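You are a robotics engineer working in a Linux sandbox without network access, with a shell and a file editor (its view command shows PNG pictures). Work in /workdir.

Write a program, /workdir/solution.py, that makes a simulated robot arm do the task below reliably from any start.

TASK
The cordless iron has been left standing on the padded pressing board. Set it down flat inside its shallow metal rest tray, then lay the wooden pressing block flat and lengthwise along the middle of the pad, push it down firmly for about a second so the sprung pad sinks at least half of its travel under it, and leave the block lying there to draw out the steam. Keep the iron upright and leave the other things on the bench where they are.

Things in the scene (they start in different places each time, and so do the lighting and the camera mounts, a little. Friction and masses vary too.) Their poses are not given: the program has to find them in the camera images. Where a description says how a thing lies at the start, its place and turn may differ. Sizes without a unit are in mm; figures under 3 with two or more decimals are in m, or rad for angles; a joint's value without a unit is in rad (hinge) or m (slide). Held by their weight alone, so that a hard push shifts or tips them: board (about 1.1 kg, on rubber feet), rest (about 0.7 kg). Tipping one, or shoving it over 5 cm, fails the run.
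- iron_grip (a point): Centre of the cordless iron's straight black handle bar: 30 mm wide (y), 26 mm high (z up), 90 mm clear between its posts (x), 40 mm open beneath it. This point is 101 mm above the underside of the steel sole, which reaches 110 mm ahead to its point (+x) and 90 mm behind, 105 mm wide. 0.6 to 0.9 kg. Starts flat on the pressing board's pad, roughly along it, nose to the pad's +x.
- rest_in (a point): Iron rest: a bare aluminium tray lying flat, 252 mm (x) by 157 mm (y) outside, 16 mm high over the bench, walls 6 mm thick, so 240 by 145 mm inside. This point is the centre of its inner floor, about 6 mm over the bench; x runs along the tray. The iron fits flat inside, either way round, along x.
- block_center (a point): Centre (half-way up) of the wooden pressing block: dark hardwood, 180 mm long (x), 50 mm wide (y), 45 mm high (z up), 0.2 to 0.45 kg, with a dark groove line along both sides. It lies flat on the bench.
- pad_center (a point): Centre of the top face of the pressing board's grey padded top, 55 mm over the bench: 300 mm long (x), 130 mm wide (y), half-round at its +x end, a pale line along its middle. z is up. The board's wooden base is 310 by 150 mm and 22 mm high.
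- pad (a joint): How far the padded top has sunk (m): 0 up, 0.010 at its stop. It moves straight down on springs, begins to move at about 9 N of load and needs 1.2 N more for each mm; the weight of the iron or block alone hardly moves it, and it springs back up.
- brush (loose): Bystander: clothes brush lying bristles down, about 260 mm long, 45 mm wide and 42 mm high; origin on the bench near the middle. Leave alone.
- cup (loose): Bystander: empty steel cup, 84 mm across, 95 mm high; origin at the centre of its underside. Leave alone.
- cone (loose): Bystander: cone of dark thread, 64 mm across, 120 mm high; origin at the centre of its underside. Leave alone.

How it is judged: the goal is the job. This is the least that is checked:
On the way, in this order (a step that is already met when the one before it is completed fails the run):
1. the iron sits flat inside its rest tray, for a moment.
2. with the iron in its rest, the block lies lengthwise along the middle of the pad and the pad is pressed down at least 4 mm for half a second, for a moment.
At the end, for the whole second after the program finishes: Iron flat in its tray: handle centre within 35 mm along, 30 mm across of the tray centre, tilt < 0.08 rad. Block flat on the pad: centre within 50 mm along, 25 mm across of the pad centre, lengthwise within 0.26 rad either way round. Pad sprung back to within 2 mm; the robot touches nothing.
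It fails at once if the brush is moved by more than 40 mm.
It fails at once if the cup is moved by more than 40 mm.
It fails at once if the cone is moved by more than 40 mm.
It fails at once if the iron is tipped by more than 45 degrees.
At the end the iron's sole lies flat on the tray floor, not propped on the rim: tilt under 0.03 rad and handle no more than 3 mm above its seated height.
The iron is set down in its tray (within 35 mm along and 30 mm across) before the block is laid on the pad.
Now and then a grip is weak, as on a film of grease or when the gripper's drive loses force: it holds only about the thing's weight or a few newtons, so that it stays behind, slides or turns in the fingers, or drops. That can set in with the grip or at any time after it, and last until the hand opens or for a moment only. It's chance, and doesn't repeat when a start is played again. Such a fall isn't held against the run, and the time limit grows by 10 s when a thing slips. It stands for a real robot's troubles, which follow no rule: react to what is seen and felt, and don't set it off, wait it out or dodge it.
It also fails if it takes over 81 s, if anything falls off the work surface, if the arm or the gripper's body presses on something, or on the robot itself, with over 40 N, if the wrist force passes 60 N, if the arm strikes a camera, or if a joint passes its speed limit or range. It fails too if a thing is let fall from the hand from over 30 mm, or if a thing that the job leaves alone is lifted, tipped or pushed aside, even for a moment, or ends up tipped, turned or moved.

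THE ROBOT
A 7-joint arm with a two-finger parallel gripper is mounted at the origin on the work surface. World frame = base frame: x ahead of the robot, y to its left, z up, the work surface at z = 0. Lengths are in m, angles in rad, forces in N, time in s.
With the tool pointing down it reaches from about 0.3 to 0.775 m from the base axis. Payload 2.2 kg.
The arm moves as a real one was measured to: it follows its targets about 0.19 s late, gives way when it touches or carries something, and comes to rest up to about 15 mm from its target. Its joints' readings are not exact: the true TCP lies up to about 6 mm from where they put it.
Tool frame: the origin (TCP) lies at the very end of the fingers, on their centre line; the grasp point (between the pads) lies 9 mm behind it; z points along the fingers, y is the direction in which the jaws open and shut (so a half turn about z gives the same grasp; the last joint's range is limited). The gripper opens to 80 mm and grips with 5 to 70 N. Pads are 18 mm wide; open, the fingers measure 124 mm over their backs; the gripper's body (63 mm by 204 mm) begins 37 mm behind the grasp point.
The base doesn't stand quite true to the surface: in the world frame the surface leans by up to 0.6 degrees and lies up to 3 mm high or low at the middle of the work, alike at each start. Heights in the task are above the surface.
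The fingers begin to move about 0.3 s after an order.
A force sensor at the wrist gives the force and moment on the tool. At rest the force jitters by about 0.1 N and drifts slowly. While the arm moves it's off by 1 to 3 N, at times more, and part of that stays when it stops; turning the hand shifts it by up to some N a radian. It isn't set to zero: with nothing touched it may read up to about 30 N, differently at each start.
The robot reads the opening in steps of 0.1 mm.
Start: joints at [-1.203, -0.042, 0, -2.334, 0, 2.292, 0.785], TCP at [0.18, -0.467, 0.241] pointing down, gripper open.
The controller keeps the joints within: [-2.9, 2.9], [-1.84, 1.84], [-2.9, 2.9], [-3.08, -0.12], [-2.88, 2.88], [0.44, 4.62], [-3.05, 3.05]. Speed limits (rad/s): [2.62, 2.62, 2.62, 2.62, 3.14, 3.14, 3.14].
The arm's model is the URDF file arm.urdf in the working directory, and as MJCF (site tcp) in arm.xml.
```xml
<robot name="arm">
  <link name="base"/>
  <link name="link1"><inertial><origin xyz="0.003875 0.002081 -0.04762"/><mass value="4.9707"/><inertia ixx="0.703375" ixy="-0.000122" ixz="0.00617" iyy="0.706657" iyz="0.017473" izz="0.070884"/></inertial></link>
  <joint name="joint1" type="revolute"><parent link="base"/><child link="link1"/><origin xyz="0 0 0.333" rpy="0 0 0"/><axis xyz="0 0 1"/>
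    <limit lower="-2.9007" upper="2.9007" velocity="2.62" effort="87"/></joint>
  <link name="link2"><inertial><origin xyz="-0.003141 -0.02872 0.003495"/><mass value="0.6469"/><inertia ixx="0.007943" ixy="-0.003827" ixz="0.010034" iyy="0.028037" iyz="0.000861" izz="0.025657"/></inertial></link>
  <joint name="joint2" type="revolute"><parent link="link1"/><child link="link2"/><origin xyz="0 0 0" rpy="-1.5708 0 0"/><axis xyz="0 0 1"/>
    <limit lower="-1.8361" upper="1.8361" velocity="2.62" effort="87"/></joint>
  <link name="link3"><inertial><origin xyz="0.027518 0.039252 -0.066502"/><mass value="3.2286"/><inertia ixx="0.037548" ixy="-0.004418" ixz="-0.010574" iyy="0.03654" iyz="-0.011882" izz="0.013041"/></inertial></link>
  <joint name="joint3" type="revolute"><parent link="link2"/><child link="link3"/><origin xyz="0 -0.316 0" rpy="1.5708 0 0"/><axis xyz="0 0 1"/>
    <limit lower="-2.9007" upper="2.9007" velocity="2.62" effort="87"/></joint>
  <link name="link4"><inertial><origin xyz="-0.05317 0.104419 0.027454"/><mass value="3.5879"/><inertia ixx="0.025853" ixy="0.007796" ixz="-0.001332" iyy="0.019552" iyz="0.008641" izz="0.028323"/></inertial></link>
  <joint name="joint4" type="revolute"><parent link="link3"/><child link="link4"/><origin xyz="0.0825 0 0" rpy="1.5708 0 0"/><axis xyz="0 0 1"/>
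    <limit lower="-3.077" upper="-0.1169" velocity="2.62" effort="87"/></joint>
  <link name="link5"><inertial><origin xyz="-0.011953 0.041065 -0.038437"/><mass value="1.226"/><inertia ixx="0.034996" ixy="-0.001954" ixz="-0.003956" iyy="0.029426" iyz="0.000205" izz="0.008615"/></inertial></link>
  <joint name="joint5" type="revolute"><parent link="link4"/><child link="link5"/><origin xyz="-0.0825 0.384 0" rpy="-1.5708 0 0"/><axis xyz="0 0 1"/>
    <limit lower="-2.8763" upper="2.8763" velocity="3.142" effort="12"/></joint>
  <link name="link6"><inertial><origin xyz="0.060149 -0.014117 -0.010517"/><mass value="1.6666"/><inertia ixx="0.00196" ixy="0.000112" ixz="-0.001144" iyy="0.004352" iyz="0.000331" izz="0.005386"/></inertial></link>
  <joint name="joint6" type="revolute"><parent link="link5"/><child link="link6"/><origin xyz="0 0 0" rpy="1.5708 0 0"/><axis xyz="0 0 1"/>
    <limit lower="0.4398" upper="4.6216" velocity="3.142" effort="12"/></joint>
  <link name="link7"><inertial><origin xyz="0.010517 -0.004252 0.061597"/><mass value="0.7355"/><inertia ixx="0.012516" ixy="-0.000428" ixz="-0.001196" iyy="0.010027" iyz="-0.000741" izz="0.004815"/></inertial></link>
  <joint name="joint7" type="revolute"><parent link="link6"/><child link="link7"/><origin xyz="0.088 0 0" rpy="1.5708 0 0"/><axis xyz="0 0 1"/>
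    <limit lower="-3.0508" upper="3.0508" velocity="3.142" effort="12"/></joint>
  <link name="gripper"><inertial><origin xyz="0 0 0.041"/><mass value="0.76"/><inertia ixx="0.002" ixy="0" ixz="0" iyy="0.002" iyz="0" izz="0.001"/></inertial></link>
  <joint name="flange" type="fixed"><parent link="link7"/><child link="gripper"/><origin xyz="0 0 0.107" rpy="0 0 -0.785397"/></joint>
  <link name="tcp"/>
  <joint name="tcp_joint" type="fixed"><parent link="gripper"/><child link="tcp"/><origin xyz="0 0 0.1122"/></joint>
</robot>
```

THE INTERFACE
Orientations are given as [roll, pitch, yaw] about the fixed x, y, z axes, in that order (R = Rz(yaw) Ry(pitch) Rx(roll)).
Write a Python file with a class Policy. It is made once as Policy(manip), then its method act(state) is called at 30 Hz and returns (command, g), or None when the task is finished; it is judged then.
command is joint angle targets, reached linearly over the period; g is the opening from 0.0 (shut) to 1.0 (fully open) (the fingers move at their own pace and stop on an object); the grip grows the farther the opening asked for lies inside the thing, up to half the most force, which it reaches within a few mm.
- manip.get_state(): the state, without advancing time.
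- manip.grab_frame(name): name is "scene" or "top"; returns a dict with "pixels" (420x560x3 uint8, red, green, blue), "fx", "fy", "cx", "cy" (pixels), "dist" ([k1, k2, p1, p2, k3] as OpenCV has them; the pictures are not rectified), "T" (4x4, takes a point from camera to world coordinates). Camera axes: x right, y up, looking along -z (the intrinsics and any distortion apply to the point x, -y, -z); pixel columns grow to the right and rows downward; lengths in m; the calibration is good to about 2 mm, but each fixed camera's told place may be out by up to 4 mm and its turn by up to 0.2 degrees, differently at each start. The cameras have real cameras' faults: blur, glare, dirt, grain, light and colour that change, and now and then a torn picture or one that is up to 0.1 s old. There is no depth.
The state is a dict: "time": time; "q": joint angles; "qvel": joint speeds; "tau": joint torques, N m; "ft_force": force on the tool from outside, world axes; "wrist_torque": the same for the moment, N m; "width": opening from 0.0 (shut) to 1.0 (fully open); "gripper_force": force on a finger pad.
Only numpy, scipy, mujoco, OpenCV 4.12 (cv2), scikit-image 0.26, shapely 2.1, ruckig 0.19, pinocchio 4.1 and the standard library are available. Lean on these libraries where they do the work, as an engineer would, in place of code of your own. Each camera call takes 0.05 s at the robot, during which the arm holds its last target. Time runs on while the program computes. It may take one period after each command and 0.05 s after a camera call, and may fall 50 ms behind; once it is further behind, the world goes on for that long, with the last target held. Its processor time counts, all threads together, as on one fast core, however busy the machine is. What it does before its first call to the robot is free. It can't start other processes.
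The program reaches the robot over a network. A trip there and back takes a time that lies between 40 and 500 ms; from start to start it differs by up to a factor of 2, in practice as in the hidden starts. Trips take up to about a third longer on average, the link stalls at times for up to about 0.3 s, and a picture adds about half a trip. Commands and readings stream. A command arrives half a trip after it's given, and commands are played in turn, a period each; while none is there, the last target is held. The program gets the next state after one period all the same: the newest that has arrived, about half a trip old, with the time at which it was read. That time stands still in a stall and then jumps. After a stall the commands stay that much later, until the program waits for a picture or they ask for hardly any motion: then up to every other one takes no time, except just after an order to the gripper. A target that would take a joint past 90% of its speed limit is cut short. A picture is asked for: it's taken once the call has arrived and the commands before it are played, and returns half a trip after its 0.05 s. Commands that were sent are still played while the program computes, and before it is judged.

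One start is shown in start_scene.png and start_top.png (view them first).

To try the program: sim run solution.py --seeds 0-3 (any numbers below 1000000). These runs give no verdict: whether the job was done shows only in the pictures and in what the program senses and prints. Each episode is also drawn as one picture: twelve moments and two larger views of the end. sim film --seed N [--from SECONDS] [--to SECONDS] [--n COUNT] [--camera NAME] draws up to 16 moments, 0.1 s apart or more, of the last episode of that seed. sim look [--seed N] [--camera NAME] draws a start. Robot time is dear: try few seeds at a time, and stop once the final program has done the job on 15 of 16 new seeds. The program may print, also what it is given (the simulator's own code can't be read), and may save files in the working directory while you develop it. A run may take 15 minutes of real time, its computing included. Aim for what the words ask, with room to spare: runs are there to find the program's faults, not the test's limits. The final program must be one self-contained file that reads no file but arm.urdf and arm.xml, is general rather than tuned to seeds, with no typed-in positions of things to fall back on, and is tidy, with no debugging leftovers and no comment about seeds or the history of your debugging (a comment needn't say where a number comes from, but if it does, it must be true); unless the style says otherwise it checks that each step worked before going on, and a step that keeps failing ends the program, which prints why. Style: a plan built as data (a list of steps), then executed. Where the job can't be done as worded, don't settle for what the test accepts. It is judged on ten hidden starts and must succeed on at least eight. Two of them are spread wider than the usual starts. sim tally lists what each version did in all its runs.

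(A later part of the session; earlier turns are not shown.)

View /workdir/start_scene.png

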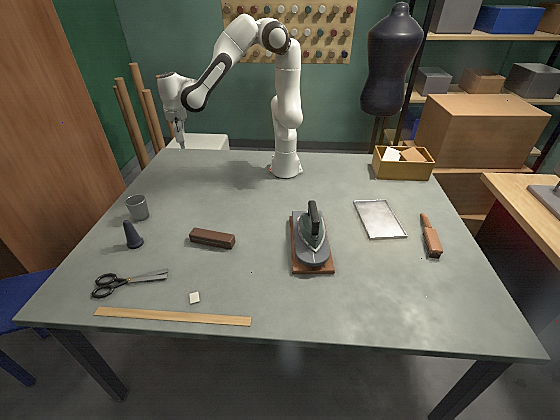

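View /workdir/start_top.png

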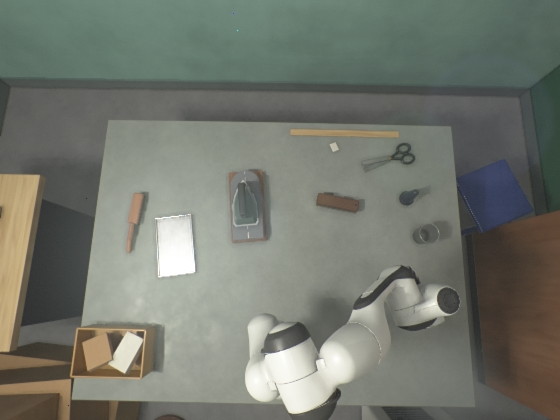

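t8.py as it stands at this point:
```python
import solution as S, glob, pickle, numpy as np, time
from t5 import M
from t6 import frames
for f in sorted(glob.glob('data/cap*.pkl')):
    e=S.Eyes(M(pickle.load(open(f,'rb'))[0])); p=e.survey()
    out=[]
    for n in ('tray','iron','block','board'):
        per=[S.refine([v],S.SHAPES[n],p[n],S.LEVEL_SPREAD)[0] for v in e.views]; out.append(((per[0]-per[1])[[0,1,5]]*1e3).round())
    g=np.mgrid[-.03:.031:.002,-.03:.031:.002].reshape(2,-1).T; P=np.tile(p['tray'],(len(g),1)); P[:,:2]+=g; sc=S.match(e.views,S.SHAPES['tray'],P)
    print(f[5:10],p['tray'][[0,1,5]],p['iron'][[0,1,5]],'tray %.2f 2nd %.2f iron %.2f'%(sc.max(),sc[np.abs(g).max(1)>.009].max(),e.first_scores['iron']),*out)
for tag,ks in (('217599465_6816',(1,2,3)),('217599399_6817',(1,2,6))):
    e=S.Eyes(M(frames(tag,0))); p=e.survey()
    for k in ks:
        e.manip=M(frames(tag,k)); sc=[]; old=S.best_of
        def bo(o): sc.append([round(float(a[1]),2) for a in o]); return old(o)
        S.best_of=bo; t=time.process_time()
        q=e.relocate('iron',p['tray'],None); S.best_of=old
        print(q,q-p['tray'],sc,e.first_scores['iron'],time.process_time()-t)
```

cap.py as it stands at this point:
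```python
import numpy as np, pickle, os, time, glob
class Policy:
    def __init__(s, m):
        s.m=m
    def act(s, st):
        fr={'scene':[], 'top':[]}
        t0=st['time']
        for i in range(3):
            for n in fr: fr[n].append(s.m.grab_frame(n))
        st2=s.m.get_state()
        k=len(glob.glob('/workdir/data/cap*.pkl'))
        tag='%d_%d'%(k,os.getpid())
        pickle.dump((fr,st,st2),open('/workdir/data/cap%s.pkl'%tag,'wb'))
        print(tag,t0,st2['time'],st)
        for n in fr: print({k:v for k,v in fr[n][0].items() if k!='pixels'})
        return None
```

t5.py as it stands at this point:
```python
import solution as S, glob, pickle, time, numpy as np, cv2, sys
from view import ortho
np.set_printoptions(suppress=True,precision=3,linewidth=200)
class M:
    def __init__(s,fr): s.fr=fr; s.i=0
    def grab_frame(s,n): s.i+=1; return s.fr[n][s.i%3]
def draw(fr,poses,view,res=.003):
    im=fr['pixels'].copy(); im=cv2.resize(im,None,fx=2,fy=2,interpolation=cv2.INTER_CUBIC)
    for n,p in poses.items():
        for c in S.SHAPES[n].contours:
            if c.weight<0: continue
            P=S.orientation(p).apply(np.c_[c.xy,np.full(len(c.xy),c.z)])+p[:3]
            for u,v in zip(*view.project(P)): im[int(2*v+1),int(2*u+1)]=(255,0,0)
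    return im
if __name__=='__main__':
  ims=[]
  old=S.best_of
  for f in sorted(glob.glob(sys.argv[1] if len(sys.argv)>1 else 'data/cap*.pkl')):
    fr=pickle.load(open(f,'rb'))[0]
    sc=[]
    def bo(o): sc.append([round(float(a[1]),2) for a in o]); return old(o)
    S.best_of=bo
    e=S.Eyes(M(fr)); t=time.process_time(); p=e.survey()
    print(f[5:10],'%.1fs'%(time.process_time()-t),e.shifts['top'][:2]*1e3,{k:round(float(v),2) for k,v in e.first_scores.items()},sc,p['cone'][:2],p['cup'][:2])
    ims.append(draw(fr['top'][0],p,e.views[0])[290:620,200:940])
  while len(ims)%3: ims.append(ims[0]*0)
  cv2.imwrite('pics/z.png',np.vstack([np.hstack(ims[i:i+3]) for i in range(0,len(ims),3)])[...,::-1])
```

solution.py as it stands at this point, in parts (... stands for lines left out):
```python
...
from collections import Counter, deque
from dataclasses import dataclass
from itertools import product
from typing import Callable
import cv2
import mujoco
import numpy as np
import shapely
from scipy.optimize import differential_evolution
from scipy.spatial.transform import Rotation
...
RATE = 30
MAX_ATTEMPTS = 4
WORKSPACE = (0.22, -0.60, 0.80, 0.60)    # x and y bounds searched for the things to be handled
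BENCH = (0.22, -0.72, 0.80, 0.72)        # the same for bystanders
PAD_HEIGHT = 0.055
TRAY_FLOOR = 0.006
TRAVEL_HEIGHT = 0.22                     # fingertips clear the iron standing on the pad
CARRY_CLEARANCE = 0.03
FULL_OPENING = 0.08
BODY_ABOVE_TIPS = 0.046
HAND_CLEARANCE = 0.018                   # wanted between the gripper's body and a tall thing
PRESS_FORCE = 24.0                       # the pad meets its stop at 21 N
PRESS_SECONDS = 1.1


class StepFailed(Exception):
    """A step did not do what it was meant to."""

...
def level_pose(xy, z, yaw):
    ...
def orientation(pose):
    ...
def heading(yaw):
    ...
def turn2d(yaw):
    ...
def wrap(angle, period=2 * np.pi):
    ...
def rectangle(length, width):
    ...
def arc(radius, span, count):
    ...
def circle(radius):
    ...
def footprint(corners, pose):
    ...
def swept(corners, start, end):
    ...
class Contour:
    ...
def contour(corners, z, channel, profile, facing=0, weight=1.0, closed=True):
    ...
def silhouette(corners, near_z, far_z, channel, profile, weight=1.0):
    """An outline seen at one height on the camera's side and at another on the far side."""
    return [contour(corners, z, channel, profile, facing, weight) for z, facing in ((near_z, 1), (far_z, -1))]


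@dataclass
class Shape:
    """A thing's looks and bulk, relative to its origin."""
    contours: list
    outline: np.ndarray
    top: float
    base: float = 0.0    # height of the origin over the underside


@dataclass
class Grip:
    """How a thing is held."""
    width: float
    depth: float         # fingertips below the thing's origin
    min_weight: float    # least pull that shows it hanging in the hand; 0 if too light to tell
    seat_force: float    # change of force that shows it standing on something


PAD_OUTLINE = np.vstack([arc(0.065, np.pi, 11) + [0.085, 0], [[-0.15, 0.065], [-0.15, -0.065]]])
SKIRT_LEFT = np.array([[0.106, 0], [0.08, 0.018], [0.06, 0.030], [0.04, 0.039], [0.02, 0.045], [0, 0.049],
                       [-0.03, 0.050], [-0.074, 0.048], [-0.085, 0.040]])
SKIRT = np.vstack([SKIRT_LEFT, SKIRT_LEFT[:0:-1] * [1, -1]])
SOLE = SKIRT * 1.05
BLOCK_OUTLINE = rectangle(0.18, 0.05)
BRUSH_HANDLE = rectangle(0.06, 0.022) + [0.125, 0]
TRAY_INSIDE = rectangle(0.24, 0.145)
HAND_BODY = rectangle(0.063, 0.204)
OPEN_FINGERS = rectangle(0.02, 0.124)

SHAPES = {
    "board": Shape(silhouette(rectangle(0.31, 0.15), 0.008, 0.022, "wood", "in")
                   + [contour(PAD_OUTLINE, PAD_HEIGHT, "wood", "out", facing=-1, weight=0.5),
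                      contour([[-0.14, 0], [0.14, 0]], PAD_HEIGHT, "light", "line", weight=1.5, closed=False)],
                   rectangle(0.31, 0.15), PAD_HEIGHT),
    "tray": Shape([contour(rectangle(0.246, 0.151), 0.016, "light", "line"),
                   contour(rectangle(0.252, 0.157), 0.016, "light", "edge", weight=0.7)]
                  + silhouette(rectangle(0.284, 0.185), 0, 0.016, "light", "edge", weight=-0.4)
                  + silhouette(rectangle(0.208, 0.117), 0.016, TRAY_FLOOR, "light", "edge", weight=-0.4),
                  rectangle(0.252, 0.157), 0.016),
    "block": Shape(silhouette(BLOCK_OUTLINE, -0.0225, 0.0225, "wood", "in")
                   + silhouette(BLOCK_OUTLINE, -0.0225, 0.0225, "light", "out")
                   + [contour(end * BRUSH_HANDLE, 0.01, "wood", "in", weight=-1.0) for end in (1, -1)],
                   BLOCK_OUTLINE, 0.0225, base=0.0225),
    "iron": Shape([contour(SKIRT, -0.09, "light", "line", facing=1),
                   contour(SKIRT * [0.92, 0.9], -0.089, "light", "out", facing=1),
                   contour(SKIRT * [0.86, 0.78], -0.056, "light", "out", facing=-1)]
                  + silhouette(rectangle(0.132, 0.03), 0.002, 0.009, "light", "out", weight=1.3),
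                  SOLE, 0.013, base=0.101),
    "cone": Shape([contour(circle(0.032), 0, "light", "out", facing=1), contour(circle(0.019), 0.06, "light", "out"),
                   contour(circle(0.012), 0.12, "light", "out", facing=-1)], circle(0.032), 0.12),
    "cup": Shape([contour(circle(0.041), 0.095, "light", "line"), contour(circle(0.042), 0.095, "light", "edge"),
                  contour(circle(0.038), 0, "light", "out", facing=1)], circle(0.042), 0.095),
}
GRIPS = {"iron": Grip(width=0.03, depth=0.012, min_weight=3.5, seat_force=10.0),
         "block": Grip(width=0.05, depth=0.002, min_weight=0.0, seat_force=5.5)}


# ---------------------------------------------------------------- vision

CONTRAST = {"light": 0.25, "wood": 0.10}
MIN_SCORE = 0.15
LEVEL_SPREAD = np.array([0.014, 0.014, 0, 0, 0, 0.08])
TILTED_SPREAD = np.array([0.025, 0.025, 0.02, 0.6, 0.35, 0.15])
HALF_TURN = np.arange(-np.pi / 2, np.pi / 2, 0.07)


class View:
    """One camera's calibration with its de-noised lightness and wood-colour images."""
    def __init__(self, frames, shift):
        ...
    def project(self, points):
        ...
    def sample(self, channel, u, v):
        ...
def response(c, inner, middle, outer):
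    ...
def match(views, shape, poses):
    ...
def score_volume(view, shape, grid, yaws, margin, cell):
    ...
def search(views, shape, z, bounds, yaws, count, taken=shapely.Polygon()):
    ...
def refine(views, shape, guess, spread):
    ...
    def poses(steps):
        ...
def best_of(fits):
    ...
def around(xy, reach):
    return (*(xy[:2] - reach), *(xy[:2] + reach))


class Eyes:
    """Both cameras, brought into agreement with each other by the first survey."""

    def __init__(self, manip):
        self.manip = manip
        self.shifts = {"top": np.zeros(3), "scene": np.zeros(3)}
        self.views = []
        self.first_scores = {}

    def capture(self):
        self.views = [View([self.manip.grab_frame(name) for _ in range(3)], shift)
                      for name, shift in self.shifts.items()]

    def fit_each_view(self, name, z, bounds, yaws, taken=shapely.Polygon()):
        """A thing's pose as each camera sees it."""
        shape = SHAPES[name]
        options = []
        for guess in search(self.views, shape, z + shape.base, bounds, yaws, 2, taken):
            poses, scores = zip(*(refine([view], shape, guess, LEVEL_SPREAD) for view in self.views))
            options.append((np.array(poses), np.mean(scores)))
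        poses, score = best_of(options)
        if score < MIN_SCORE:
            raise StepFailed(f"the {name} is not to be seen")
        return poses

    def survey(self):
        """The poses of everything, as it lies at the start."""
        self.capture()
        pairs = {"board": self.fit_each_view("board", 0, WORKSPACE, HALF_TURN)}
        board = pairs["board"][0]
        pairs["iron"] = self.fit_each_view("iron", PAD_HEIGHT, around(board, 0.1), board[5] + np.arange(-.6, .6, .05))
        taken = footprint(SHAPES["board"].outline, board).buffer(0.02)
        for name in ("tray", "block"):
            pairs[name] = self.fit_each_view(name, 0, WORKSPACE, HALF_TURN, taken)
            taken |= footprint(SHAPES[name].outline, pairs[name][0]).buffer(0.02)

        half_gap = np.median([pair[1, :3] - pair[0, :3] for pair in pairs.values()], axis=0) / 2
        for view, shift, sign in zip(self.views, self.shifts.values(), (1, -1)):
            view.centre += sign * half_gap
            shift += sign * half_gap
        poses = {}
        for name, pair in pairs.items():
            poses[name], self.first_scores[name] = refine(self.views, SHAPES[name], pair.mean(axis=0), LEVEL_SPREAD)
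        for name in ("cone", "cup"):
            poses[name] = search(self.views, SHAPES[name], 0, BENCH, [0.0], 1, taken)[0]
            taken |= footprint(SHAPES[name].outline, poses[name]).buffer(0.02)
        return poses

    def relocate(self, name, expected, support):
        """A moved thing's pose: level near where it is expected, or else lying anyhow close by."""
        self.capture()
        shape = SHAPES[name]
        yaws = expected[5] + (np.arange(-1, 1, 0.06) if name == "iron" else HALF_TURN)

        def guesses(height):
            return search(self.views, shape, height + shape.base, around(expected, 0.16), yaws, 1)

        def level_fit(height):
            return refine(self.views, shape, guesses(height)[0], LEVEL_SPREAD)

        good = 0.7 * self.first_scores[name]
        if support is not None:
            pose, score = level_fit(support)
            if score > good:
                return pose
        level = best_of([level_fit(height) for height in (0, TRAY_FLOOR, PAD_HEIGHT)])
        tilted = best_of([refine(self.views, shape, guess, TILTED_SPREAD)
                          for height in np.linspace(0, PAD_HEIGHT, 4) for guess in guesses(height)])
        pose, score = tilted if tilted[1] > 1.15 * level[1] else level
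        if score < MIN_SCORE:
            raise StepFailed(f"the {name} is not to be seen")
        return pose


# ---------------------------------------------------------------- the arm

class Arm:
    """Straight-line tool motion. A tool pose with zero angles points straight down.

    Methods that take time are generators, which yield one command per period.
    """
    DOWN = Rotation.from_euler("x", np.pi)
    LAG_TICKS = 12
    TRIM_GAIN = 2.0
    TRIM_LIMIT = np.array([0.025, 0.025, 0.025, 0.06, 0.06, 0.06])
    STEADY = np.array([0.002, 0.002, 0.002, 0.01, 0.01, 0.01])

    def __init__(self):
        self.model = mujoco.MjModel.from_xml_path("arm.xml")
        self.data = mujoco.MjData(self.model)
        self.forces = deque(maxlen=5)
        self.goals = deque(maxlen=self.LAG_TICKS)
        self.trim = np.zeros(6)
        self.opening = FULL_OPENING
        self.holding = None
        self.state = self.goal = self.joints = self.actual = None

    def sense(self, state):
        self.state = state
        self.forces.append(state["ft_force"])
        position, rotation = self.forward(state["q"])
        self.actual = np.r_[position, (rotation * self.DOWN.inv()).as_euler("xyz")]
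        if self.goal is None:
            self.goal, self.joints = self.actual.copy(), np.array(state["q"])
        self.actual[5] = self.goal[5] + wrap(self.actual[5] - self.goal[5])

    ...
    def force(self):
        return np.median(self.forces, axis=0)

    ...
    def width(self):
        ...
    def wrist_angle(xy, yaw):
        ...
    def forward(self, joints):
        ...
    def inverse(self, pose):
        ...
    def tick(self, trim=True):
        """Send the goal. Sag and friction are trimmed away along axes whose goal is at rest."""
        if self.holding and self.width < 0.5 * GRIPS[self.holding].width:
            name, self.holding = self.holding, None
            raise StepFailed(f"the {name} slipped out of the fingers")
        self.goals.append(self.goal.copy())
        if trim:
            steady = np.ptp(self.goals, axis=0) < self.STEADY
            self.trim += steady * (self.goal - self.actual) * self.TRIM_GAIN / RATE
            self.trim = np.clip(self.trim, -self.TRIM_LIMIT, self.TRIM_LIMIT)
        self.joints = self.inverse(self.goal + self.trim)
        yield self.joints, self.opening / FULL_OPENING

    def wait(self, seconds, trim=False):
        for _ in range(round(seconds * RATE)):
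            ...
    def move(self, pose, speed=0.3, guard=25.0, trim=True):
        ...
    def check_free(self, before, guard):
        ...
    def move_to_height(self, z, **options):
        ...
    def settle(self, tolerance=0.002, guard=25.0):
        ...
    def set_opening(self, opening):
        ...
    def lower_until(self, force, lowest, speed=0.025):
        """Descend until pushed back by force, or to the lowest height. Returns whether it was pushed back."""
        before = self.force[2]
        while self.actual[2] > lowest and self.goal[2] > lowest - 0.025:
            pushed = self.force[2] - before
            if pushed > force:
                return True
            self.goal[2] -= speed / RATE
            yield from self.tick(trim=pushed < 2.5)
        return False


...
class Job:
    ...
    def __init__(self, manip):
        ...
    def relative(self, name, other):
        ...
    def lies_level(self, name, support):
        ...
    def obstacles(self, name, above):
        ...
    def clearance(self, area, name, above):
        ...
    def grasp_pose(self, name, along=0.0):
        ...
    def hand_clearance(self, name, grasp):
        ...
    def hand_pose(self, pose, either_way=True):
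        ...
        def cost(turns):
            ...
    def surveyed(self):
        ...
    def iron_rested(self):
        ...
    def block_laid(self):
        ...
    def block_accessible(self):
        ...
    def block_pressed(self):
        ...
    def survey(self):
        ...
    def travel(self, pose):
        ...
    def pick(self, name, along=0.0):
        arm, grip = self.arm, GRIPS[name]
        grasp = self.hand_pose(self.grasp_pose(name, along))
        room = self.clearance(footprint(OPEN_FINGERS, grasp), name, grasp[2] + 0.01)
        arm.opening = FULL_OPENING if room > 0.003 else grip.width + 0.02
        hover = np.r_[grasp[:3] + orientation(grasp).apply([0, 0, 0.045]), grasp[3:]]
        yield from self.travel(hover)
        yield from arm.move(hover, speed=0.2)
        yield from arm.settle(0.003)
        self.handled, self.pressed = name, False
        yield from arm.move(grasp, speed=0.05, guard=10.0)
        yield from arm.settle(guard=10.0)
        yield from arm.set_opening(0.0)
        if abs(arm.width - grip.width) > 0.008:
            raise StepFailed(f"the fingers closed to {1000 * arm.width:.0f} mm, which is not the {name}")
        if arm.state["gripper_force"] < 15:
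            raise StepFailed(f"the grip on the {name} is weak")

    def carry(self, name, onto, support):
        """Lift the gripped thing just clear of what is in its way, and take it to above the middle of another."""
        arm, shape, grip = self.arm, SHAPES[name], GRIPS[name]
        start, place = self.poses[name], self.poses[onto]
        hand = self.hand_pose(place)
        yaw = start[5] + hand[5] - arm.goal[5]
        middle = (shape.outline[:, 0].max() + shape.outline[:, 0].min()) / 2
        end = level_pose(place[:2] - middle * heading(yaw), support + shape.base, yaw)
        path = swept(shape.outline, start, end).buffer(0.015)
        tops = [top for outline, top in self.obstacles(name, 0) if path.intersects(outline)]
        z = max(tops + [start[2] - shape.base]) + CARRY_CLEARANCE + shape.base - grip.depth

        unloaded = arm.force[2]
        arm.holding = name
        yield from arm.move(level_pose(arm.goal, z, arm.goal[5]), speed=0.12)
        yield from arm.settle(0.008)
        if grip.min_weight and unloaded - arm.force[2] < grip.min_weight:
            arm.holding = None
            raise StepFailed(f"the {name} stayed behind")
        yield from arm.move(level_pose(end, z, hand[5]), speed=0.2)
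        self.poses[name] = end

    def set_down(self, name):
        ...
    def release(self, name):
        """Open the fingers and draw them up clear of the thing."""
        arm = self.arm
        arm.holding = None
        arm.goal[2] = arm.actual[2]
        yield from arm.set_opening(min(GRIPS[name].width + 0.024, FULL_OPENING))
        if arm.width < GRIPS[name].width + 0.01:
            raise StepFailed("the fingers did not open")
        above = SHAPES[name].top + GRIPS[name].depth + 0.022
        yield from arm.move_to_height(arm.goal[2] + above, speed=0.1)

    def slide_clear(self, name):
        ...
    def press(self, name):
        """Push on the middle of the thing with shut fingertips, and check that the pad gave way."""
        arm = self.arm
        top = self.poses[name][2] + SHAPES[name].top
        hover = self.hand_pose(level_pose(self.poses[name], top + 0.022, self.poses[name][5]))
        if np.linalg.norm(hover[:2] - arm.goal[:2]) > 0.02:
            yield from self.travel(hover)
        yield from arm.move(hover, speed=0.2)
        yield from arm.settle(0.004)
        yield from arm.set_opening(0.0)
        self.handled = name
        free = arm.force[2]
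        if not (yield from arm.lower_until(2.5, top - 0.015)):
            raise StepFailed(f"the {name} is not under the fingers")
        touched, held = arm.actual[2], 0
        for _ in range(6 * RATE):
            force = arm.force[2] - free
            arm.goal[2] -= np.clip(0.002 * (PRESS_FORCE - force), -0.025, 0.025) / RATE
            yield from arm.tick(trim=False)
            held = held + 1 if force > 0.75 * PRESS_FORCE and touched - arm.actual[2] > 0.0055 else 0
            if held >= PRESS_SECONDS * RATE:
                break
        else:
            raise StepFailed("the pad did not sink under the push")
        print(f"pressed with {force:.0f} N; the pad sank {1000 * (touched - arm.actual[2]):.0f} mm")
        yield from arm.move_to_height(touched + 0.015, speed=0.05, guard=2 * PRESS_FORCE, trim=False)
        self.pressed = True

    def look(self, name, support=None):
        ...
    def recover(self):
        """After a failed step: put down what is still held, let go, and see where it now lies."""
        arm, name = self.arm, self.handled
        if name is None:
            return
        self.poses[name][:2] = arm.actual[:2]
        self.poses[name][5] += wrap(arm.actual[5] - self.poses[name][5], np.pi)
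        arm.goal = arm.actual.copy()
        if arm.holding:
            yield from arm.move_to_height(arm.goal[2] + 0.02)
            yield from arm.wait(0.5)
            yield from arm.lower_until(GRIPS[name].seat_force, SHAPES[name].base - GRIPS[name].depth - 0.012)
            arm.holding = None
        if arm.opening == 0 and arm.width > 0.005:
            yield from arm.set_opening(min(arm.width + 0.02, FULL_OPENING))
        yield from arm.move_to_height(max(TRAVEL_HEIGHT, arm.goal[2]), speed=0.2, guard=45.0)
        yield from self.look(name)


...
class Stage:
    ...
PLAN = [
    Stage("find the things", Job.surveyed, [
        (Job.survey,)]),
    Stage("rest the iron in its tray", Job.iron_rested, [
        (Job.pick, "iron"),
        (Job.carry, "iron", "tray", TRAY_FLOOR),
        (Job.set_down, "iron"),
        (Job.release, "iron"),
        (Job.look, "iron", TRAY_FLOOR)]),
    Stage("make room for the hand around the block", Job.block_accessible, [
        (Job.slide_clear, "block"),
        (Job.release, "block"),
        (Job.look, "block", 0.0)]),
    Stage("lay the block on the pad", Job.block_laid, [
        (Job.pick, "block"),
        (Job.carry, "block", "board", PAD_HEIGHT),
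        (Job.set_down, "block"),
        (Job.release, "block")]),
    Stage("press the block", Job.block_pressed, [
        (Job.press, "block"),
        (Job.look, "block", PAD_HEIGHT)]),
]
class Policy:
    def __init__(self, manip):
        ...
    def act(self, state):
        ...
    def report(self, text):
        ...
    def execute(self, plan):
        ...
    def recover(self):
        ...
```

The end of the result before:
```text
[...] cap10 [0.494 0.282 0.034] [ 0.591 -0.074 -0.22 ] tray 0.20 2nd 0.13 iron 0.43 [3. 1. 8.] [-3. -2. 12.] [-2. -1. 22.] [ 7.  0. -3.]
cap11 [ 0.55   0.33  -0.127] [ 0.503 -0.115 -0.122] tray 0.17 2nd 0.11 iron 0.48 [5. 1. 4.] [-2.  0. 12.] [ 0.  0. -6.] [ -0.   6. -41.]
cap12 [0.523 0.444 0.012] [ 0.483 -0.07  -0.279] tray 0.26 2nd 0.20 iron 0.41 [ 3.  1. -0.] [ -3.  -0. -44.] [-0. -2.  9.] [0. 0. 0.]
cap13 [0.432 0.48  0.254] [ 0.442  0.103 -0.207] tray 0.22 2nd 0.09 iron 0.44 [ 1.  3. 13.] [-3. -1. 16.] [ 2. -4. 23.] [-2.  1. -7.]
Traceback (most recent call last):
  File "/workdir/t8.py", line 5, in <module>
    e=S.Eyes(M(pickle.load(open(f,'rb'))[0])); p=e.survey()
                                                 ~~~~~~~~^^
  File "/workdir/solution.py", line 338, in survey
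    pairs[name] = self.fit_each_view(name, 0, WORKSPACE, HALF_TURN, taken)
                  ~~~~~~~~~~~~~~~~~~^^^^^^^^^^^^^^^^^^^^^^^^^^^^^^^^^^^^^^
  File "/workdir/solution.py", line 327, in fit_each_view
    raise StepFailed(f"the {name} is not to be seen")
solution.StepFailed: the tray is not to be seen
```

```bash
cd /workdir; cat > t9.py <<'E'
import solution as S, pickle, numpy as np
from scipy.ndimage import uniform_filter1d as uf
np.set_printoptions(suppress=True,precision=4,linewidth=200)
def joints(P):
    a=S.Arm(); a.joints=np.array([-1.203,-0.042,0,-2.334,0,2.292,0.785]); o=[]
    for p in P:
        for _ in range(4): a.joints=a.inverse(p)
        o.append(a.joints)
    return np.array(o)
for tag in ('217599465_6816','217599399_6817'):
    L=pickle.load(open('data/log%s.pkl'%tag,'rb'))
    C=joints(L[:,1:7]+L[:,13:19]); Q=joints(L[:,7:13]); t=L[:,0]
    free=(L[:,27]<.1)&(np.abs(np.gradient(t)-1/30)<.004)
    for j in (0,1,3,4,5,6):
        v=np.gradient(Q[:,j])*30; acc=uf(np.gradient(v)*30,3); best=[]
        for d in range(2,11):
            e=np.roll(C[:,j],d)-Q[:,j]; m=free&(np.abs(v)>.015); m[:30]=0
            A=np.c_[np.sign(v),v,acc,v*0+1][m]; x=np.linalg.lstsq(A,e[m],rcond=None)[0]; best.append((np.std(A@x-e[m]),d,x))
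        print(tag,j+1,*min(best,key=lambda a:a[0]),m.sum())
E
python3 t9.py
```

```text
217599465_6816 1 0.011230800765827208 10 [ 0.0036 -0.0583  0.0041 -0.0021] 275
217599465_6816 2 0.012077350949197227 7 [ 0.0094  0.1206  0.0055 -0.0133] 564
217599465_6816 4 0.014220838915215315 7 [ 0.0087  0.1224  0.0007 -0.008 ] 510
217599465_6816 5 0.009871272225009865 10 [ 0.0113 -0.0706 -0.0022  0.0118] 103
217599465_6816 6 0.01025022444263738 6 [ 0.023   0.0924  0.005  -0.002 ] 459
217599465_6816 7 0.011850905195186077 6 [ 0.0083  0.0938  0.0019 -0.0088] 271
217599399_6817 1 0.059918108964130266 9 [-0.0002  0.0527  0.0032 -0.003 ] 174
217599399_6817 2 0.02361286263056423 9 [ 0.0095  0.1283  0.0038 -0.0065] 259
217599399_6817 4 0.02626330156996908 8 [0.0106 0.1488 0.0026 0.0041] 240
217599399_6817 5 0.0072471113694225365 9 [0.0145 0.1126 0.0028 0.0116] 74
217599399_6817 6 0.013859410893819969 9 [ 0.0115  0.115  -0.0005 -0.0047] 173
217599399_6817 7 0.01718493692189168 10 [-0.0018  0.0731  0.0044 -0.0152] 148
```

```bash
cd /workdir; cat >> t9.py <<'E'
print()
for tag in ('217599465_6816','217599399_6817'):
    L=pickle.load(open('data/log%s.pkl'%tag,'rb'))
    C=joints(L[:,1:7]+L[:,13:19]); Q=joints(L[:,7:13]); t=L[:,0]
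    from scipy.ndimage import maximum_filter1d as mf
    for j in (0,1,3,4,5,6):
        v=uf(np.gradient(Q[:,j])*30,3); vc=mf(np.abs(np.gradient(C[:,j])*30),21)
        e=np.roll(C[:,j],9)-Q[:,j]; m=(mf(L[:,27],9)<.1)&(vc<.12)
        print(j+1,*['%.4f+-%.4f (%d)'%(np.median(e[k]),np.std(e[k]),k.sum()) for k in (m&(v>.003),m&(v<-.003)) if k.any()])
E
python3 t9.py | tail -12
```

```text
1 0.0050+-0.0033 (74) -0.0012+-0.0020 (33)
2 0.0090+-0.0074 (152) -0.0245+-0.0066 (105)
4 0.0138+-0.0074 (194) -0.0177+-0.0095 (206)
5 0.0231+-0.0121 (158) 0.0017+-0.0141 (158)
6 0.0201+-0.0074 (239) -0.0168+-0.0016 (15)
7 0.0151+-0.0020 (21) -0.0195+-0.0070 (136)
1 0.0023+-0.0048 (36) -0.0043+-0.0024 (28)
2 0.0084+-0.0110 (76) -0.0346+-0.0060 (40)
4 0.0238+-0.0152 (83) -0.0227+-0.0164 (78)
5 0.0182+-0.0194 (126) -0.0066+-0.0067 (93)
6 0.0189+-0.0070 (136) -0.0214+-0.0027 (36)
7 -0.0034+-0.0135 (19) -0.0247+-0.0099 (135)
```

```bash
cd /workdir; cat > ed.py <<'E'
def edit(*pairs):
    s=open('solution.py').read()
    for a,b in pairs:
        assert s.count(a)==1,(s.count(a),a)
        s=s.replace(a,b)
    open('solution.py','w').write(s)
E
python3 - <<'E'
from ed import edit
edit(
('''    base: float = 0.0    # height of the origin over the underside
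''','''    base: float = 0.0        # height of the origin over the underside
    min_score: float = 0.2   # a worse match is not this thing
'''),
('rectangle(0.252, 0.157), 0.016),\n    "block"','rectangle(0.252, 0.157), 0.016, min_score=0.08),\n    "block"'),
('MIN_SCORE = 0.15\n',''),
('''best_of(options)
        if score < MIN_SCORE:''','''best_of(options)
        if score < shape.min_score:'''),
('''else level
        if score < MIN_SCORE:''','''else level
        if score < shape.min_score:'''),
('''    min_weight: float    # least pull that shows it hanging in the hand; 0 if too light to tell
''','''    sag: float           # about how far the arm gives under its weight
    min_weight: float    # least pull that shows it hanging in the hand; 0 if too light to tell
'''),
('depth=0.012, min','depth=0.012, sag=0.012, min'),('depth=0.002, min','depth=0.002, sag=0.005, min'),
('''    LAG_TICKS = 12
    TRIM_GAIN = 2.0
    TRIM_LIMIT = np.array([0.025, 0.025, 0.025, 0.06, 0.06, 0.06])
    STEADY = np.array([0.002, 0.002, 0.002, 0.01, 0.01, 0.01])
''','''    LAG_TICKS = 14
    TRIM_GAIN = 2.0
    TRIM_LIMIT = np.array([0.025, 0.025, 0.04, 0.06, 0.06, 0.06])
    STEADY = np.array([0.002, 0.002, 0.002, 0.01, 0.01, 0.01])
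    FRICTION = np.array([0.003, 0.011, 0, 0.011, 0.008, 0.015, 0.012])    # lead given to a moving joint's target
'''),
('''        self.trim = np.zeros(6)
''','''        self.trim = np.zeros(6)
        self.lead = np.zeros(7)
'''),
('''Sag and friction are trimmed away along axes whose goal is at rest."""''','''While moving slowly, errors are trimmed away along the axes that are at rest."""'''),
('''        if trim:
            steady = np.ptp(self.goals, axis=0) < self.STEADY
            self.trim += steady * (self''','''        motion = np.ptp(self.goals, axis=0)
        if trim and np.all(motion < 8 * self.STEADY):
            self.trim += (motion < self.STEADY) * (self'''),
('''        self.joints = self.inverse(self.goal + self.trim)
        yield self.joints, self.opening / FULL_OPENING
''','''        joints = self.inverse(self.goal + self.trim)
        self.lead = np.clip(self.lead + 2 * (joints - self.joints), -self.FRICTION, self.FRICTION)
        self.joints = joints
        yield joints + self.lead, self.opening / FULL_OPENING
'''),
('lowest - 0.025:','lowest - 0.04:'),
('''        arm.holding = name
''','''        arm.holding = name
        arm.trim[2] += grip.sag
'''),
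('''            raise StepFailed(f"the {name} stayed behind")
''','''            raise StepFailed(f"the {name} stayed behind")
        self.check_firm(name)
'''),
('''        if arm.state["gripper_force"] < 15:
            raise StepFailed(f"the grip on the {name} is weak")
''','''        self.check_firm(name)

    def check_firm(self, name):
        if self.arm.grip_force < FIRM_GRIP:
            raise StepFailed(f"the grip on the {name} is weak")
'''),
('PRESS_FORCE = 24.0 ','FIRM_GRIP = 25.0                         # a sound grip gives 35 N\nPRESS_FORCE = 24.0 '),
('''        self.forces = deque(maxlen=5)
''','''        self.states = deque(maxlen=5)
'''),
('''        self.forces.append(state["ft_force"])
''','''        self.states.append(state)
'''),
('''        return np.median(self.forces, axis=0)
''','''        return np.median([state["ft_force"] for state in self.states], axis=0)

    @property
    def grip_force(self):
        return np.median([state["gripper_force"] for state in self.states])
'''),
('''        arm.goal[2] = arm.actual[2]
        yield from arm.set_opening(min(GRIPS[name].width + 0.024, FULL_OPENING))
''','''        yield from arm.set_opening(min(GRIPS[name].width + 0.024, FULL_OPENING))
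'''),
('''        above = SHAPES[name].top + GRIPS[name].depth + 0.022
        yield from arm.move_to_height(arm.goal[2] + above, speed=0.1)
''','''        arm.goal[2] += arm.trim[2]
        arm.trim[2] = 0
        yield from arm.move_to_height(arm.actual[2] + SHAPES[name].top + GRIPS[name].depth + 0.025, speed=0.1)
'''),
('''        free = arm.force[2]
''','''        free = arm.force
'''),
('''            force = arm.force[2] - free
            arm.goal[2] -= np.clip(0.002 * (PRESS_FORCE - force), -0.025, 0.025) / RATE
''','''            force = arm.force - free
            arm.goal[:3] += np.clip([0.001, 0.001, 0.003] * (force - [0, 0, PRESS_FORCE]), -0.03, 0.03) / RATE
'''),
('if force > 0.75 * PRESS_FORCE','if force[2] > 0.75 * PRESS_FORCE'),
('{force:.0f} N','{force[2]:.0f} N'),
('''        yield from arm.move_to_height(touched + 0.015, speed=0.05, guard=2 * PRESS_FORCE, trim=False)
''','''        yield from arm.move(hover, speed=0.07, guard=2 * PRESS_FORCE, trim=False)
'''),
('''        arm.goal = arm.actual.copy()
        if arm.holding:
            yield from arm.move_to_height(arm.goal[2] + 0.02)
            yield from arm.wait(0.5)
            yield from arm.lower_until(GRIPS[name].seat_force, SHAPES[name].base - GRIPS[name].depth - 0.012)
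''','''        if arm.holding:
            grip = GRIPS[name]
            yield from arm.lower_until(grip.seat_force, SHAPES[name].base - grip.depth - 0.012, speed=0.04)
'''),
('''        if arm.opening == 0 and arm.width > 0.005:
            yield from arm.set_opening(min(arm.width + 0.02, FULL_OPENING))
''','''        yield from arm.wait(0.3)
        if arm.opening == 0 and arm.width > 0.005:
            yield from arm.set_opening(min(arm.width + 0.024, FULL_OPENING))
        arm.trim[:] = 0
'''),
)
E
OMP_NUM_THREADS=1 python3 t8.py
```

```text
cap0_ [0.528 0.405 0.032] [0.567 0.137 0.203] tray 0.28 2nd 0.18 iron 0.46 [3. 2. 2.] [ -2.  -1. -10.] [-1. -2.  1.] [  2.   0. -11.]
cap10 [0.494 0.282 0.034] [ 0.591 -0.074 -0.22 ] tray 0.20 2nd 0.13 iron 0.43 [3. 1. 8.] [-3. -2. 12.] [-2. -1. 22.] [ 7.  0. -3.]
cap11 [ 0.55   0.33  -0.127] [ 0.503 -0.115 -0.122] tray 0.17 2nd 0.11 iron 0.48 [5. 1. 4.] [-2.  0. 12.] [ 0.  0. -6.] [ -0.   6. -41.]
cap12 [0.523 0.444 0.012] [ 0.483 -0.07  -0.279] tray 0.26 2nd 0.20 iron 0.41 [ 3.  1. -0.] [ -3.  -0. -44.] [-0. -2.  9.] [0. 0. 0.]
cap13 [0.432 0.48  0.254] [ 0.442  0.103 -0.207] tray 0.22 2nd 0.09 iron 0.44 [ 1.  3. 13.] [-3. -1. 16.] [ 2. -4. 23.] [-2.  1. -7.]
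cap14 [ 0.407  0.257 -0.35 ] [0.551 0.052 0.22 ] tray 0.12 2nd 0.09 iron 0.47 [ -3.  -7. -12.] [-2.  2. -4.] [ 2.  1. 21.] [ 5. -1.  3.]
cap15 [0.456 0.461 0.277] [ 0.495 -0.031 -0.244] tray 0.21 2nd 0.18 iron 0.46 [-7. -2.  4.] [-0. -1. -1.] [-0. -4. 11.] [-1.  2. -5.]
cap1_ [ 0.541 -0.408 -0.398] [ 0.583 -0.067 -0.276] tray 0.24 2nd 0.12 iron 0.45 [-2. -1.  9.] [ -3.   1. -23.] [ 3. -1. -3.] [ 2.  2. -3.]
cap2_ [ 0.524 -0.286  0.016] [ 0.525 -0.075 -0.006] tray 0.19 2nd 0.11 iron 0.49 [ 1.  1. 11.] [-5. -1.  8.] [ 3.  1. 14.] [-3. -0. -0.]
cap3_ [ 0.512 -0.232 -0.284] [ 0.585 -0.033 -0.294] tray 0.29 2nd 0.17 iron 0.45 [ 0. -1.  4.] [-5.  0.  5.] [2. 1. 9.] [ 0. -1. 18.]
cap4_ [ 0.635  0.317 -1.599] [ 0.691 -0.004 -0.254] tray 0.09 2nd 0.06 iron 0.45 [ 3. -1. -5.] [-3.  0. -6.] [ -3.   2. -17.] [ 4. -2. 13.]
cap5_ [ 0.4   -0.253 -0.213] [ 0.497  0.104 -0.173] tray 0.24 2nd 0.14 iron 0.48 [-1. -0. -6.] [ -3.  -0. -16.] [  2.   1. -15.] [-2.  1.  1.]
cap6_ [ 0.538 -0.335  0.279] [ 0.604  0.098 -0.09 ] tray 0.20 2nd 0.10 iron 0.47 [ 2. -1. -1.] [ -2.   1. -44.] [  1.  -1. -45.] [-3.  1. -9.]
cap7_ [ 0.61   0.344 -0.173] [ 0.475  0.014 -0.078] tray 0.20 2nd 0.17 iron 0.50 [ 5. 11. 12.] [ -3.  -2. -41.] [  3.   1. -20.] [-1. -1. 13.]
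cap8_ [ 0.449 -0.41  -0.195] [0.566 0.095 0.123] tray 0.22 2nd 0.11 iron 0.48 [ 3. -1. -7.] [ -1.  -0. -12.] [1. 2. 7.] [-3. -0.  0.]
cap9_ [ 0.403 -0.38  -0.354] [ 0.526 -0.113  0.212] tray 0.13 2nd 0.06 iron 0.49 [ 0. -6. -3.] [-2.  0. 22.] [8. 1. 6.] [-0. -0. -0.]
[0.515 0.409 0.107 0.    0.    0.026] [-0.013  0.005  0.107  0.     0.    -0.003] [[0.33, 0.36, 0.19], [0.36, 0.31, 0.27, 0.24]] 0.45901783614279273 3.402339862000005
[0.527 0.413 0.107 0.    0.    0.034] [-0.001  0.008  0.107  0.     0.     0.004] [[0.35, 0.37, 0.2], [0.36, 0.37, 0.29, 0.22]] 0.45901783614279273 3.705690443000009
[0.529 0.396 0.107 0.    0.    0.053] [ 0.001 -0.009  0.107  0.     0.     0.024] [[0.4, 0.43, 0.21], [0.4, 0.41, 0.3, 0.27]] 0.45901783614279273 3.863536384999989
[ 0.534 -0.401  0.101  0.     0.    -0.411] [-0.008  0.007  0.101  0.     0.    -0.014] [[0.36, 0.35, 0.17], [0.37, 0.37, 0.23, 0.21]] 0.44556979412403946 3.715959952999995
[ 0.537 -0.398  0.107  0.     0.    -0.409] [-0.004  0.011  0.107  0.     0.    -0.012] [[0.42, 0.43, 0.22], [0.45, 0.44, 0.29, 0.25]] 0.44556979412403946 3.7469252979999936
Traceback (most recent call last):
  File "/workdir/t8.py", line 17, in <module>
    q=e.relocate('iron',p['tray'],None); S.best_of=old
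  File "/workdir/solution.py", line 377, in relocate
    raise StepFailed(f"the {name} is not to be seen")
solution.StepFailed: the iron is not to be seen
```

```bash
cd /workdir; sim run cap.py --seeds 16-35 >/dev/null; ls data/cap* | wc -l
cat > t10.py <<'E'
import solution as S, glob, pickle, numpy as np, sys
from t5 import M
from multiprocessing import Pool
np.set_printoptions(suppress=True,precision=3,linewidth=200)
old=S.response
def response(c,a,b,d):
    if c.profile=='rim':
        ch=np.abs(a-b)+np.abs(b-d); return ch/(K+ch)
    return old(c,a,b,d)
K=.25
S.response=response
C,R,SI=S.contour,S.rectangle,S.silhouette
line=[C(R(.246,.151),.016,'light','line')]; edge=[C(R(.252,.157),.016,'light','edge',weight=.7)]
rim=[C(R(.246,.151),.016,'light','rim')]
wall=[C(R(.252,.157),.006,'light','rim',facing=1,weight=.7),C(R(.24,.145),.010,'light','rim',facing=-1,weight=.7)]
neg=SI(R(.294,.195),0,.016,'light','rim',weight=-.5)+SI(R(.19,.10),.016,.006,'light','rim',weight=-.5)
hl=[C(R(.246,.151),.016,'light','line',weight=.4)]
V={'orig':line+edge,'rim':rim,'rimwall':rim+wall,'rimwallneg':rim+wall+neg,'rimwallline':rim+wall+hl,'all':rim+wall+hl+neg}
def job(f):
    e=S.Eyes(M(pickle.load(open(f,'rb'))[0])); e.capture()
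    b=e.fit_each_view('board',0,S.WORKSPACE,S.HALF_TURN); tk=S.footprint(S.SHAPES['board'].outline,b[0]).buffer(.02)
    i=e.fit_each_view('iron',.055,S.around(b[0],.1),b[0,5]+np.arange(-.6,.6,.05)); k=e.fit_each_view('block',0,S.WORKSPACE,S.HALF_TURN,tk)
    ref=np.median([a[0]-a[1] for a in (b,i,k)],0); ref[5]=0
    o={}
    for n,m in V.items():
        S.SHAPES['tray']=sh=S.Shape(m,None,0,min_score=-1); p=e.fit_each_view('tray',0,S.WORKSPACE,S.HALF_TURN,tk)
        g=S.search(e.views,sh,0,S.WORKSPACE,S.HALF_TURN,8,tk); far=[a for a in g if np.linalg.norm(a[:2]-p[0,:2])>.2]
        s1=np.mean([S.match([v],sh,q[None])[0] for v,q in zip(e.views,p)])
        o[n]=np.r_[p.mean(0)[[0,1,5]],(p[0]-p[1]-ref)[[0,1,5]],s1,S.match(e.views,sh,np.array(far)).max() if far else 0]
    return o
if __name__=='__main__':
    fs=sorted(glob.glob('data/cap*.pkl')); O=Pool(4).map(job,fs)
    A={n:np.array([o[n] for o in O]) for n in V}; med=np.median(list(A.values()),0)
    for n,a in A.items():
        d=np.abs(a[:,:3]-med[:,:3])*1e3; r=np.abs(a[:,3:6])*1e3
        print(n,'dev from consensus max',d.max(0).round(),'bad',[fs[i][5:10] for i in np.flatnonzero(d[:,:2].max(1)>4)],'cam resid rms',np.sqrt((r**2).mean(0)).round(1),'max',r.max(0).round(),'score min',a[:,6].min().round(2),'margin',(a[:,6]-a[:,7]).min().round(2))
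E
OMP_NUM_THREADS=1 python3 t10.py
```

```text
36
orig dev from consensus max [ 4. 13. 14.] bad ['cap14', 'cap23', 'cap26'] cam resid rms [4.6 2.7 8.1] max [10. 12. 19.] score min 0.17 margin 0.12
rim dev from consensus max [ 5.  4. 23.] bad ['cap13', 'cap14', 'cap31'] cam resid rms [ 6.3  4.3 12.7] max [19.  8. 35.] score min 0.4 margin 0.18
rimwall dev from consensus max [ 5.  3. 13.] bad ['cap0_', 'cap32'] cam resid rms [ 4.4  4.  11.1] max [11.  9. 27.] score min 0.39 margin 0.17
rimwallneg dev from consensus max [ 4.  3. 19.] bad ['cap0_'] cam resid rms [ 4.6  4.1 13.1] max [11.  8. 46.] score min 0.34 margin 0.19
rimwallline dev from consensus max [3. 5. 7.] bad ['cap23'] cam resid rms [3.6 2.7 8.2] max [ 9. 11. 19.] score min 0.31 margin 0.17
all dev from consensus max [2. 5. 8.] bad ['cap23'] cam resid rms [3.7 2.8 8.3] max [ 9. 12. 22.] score min 0.27 margin 0.18
```

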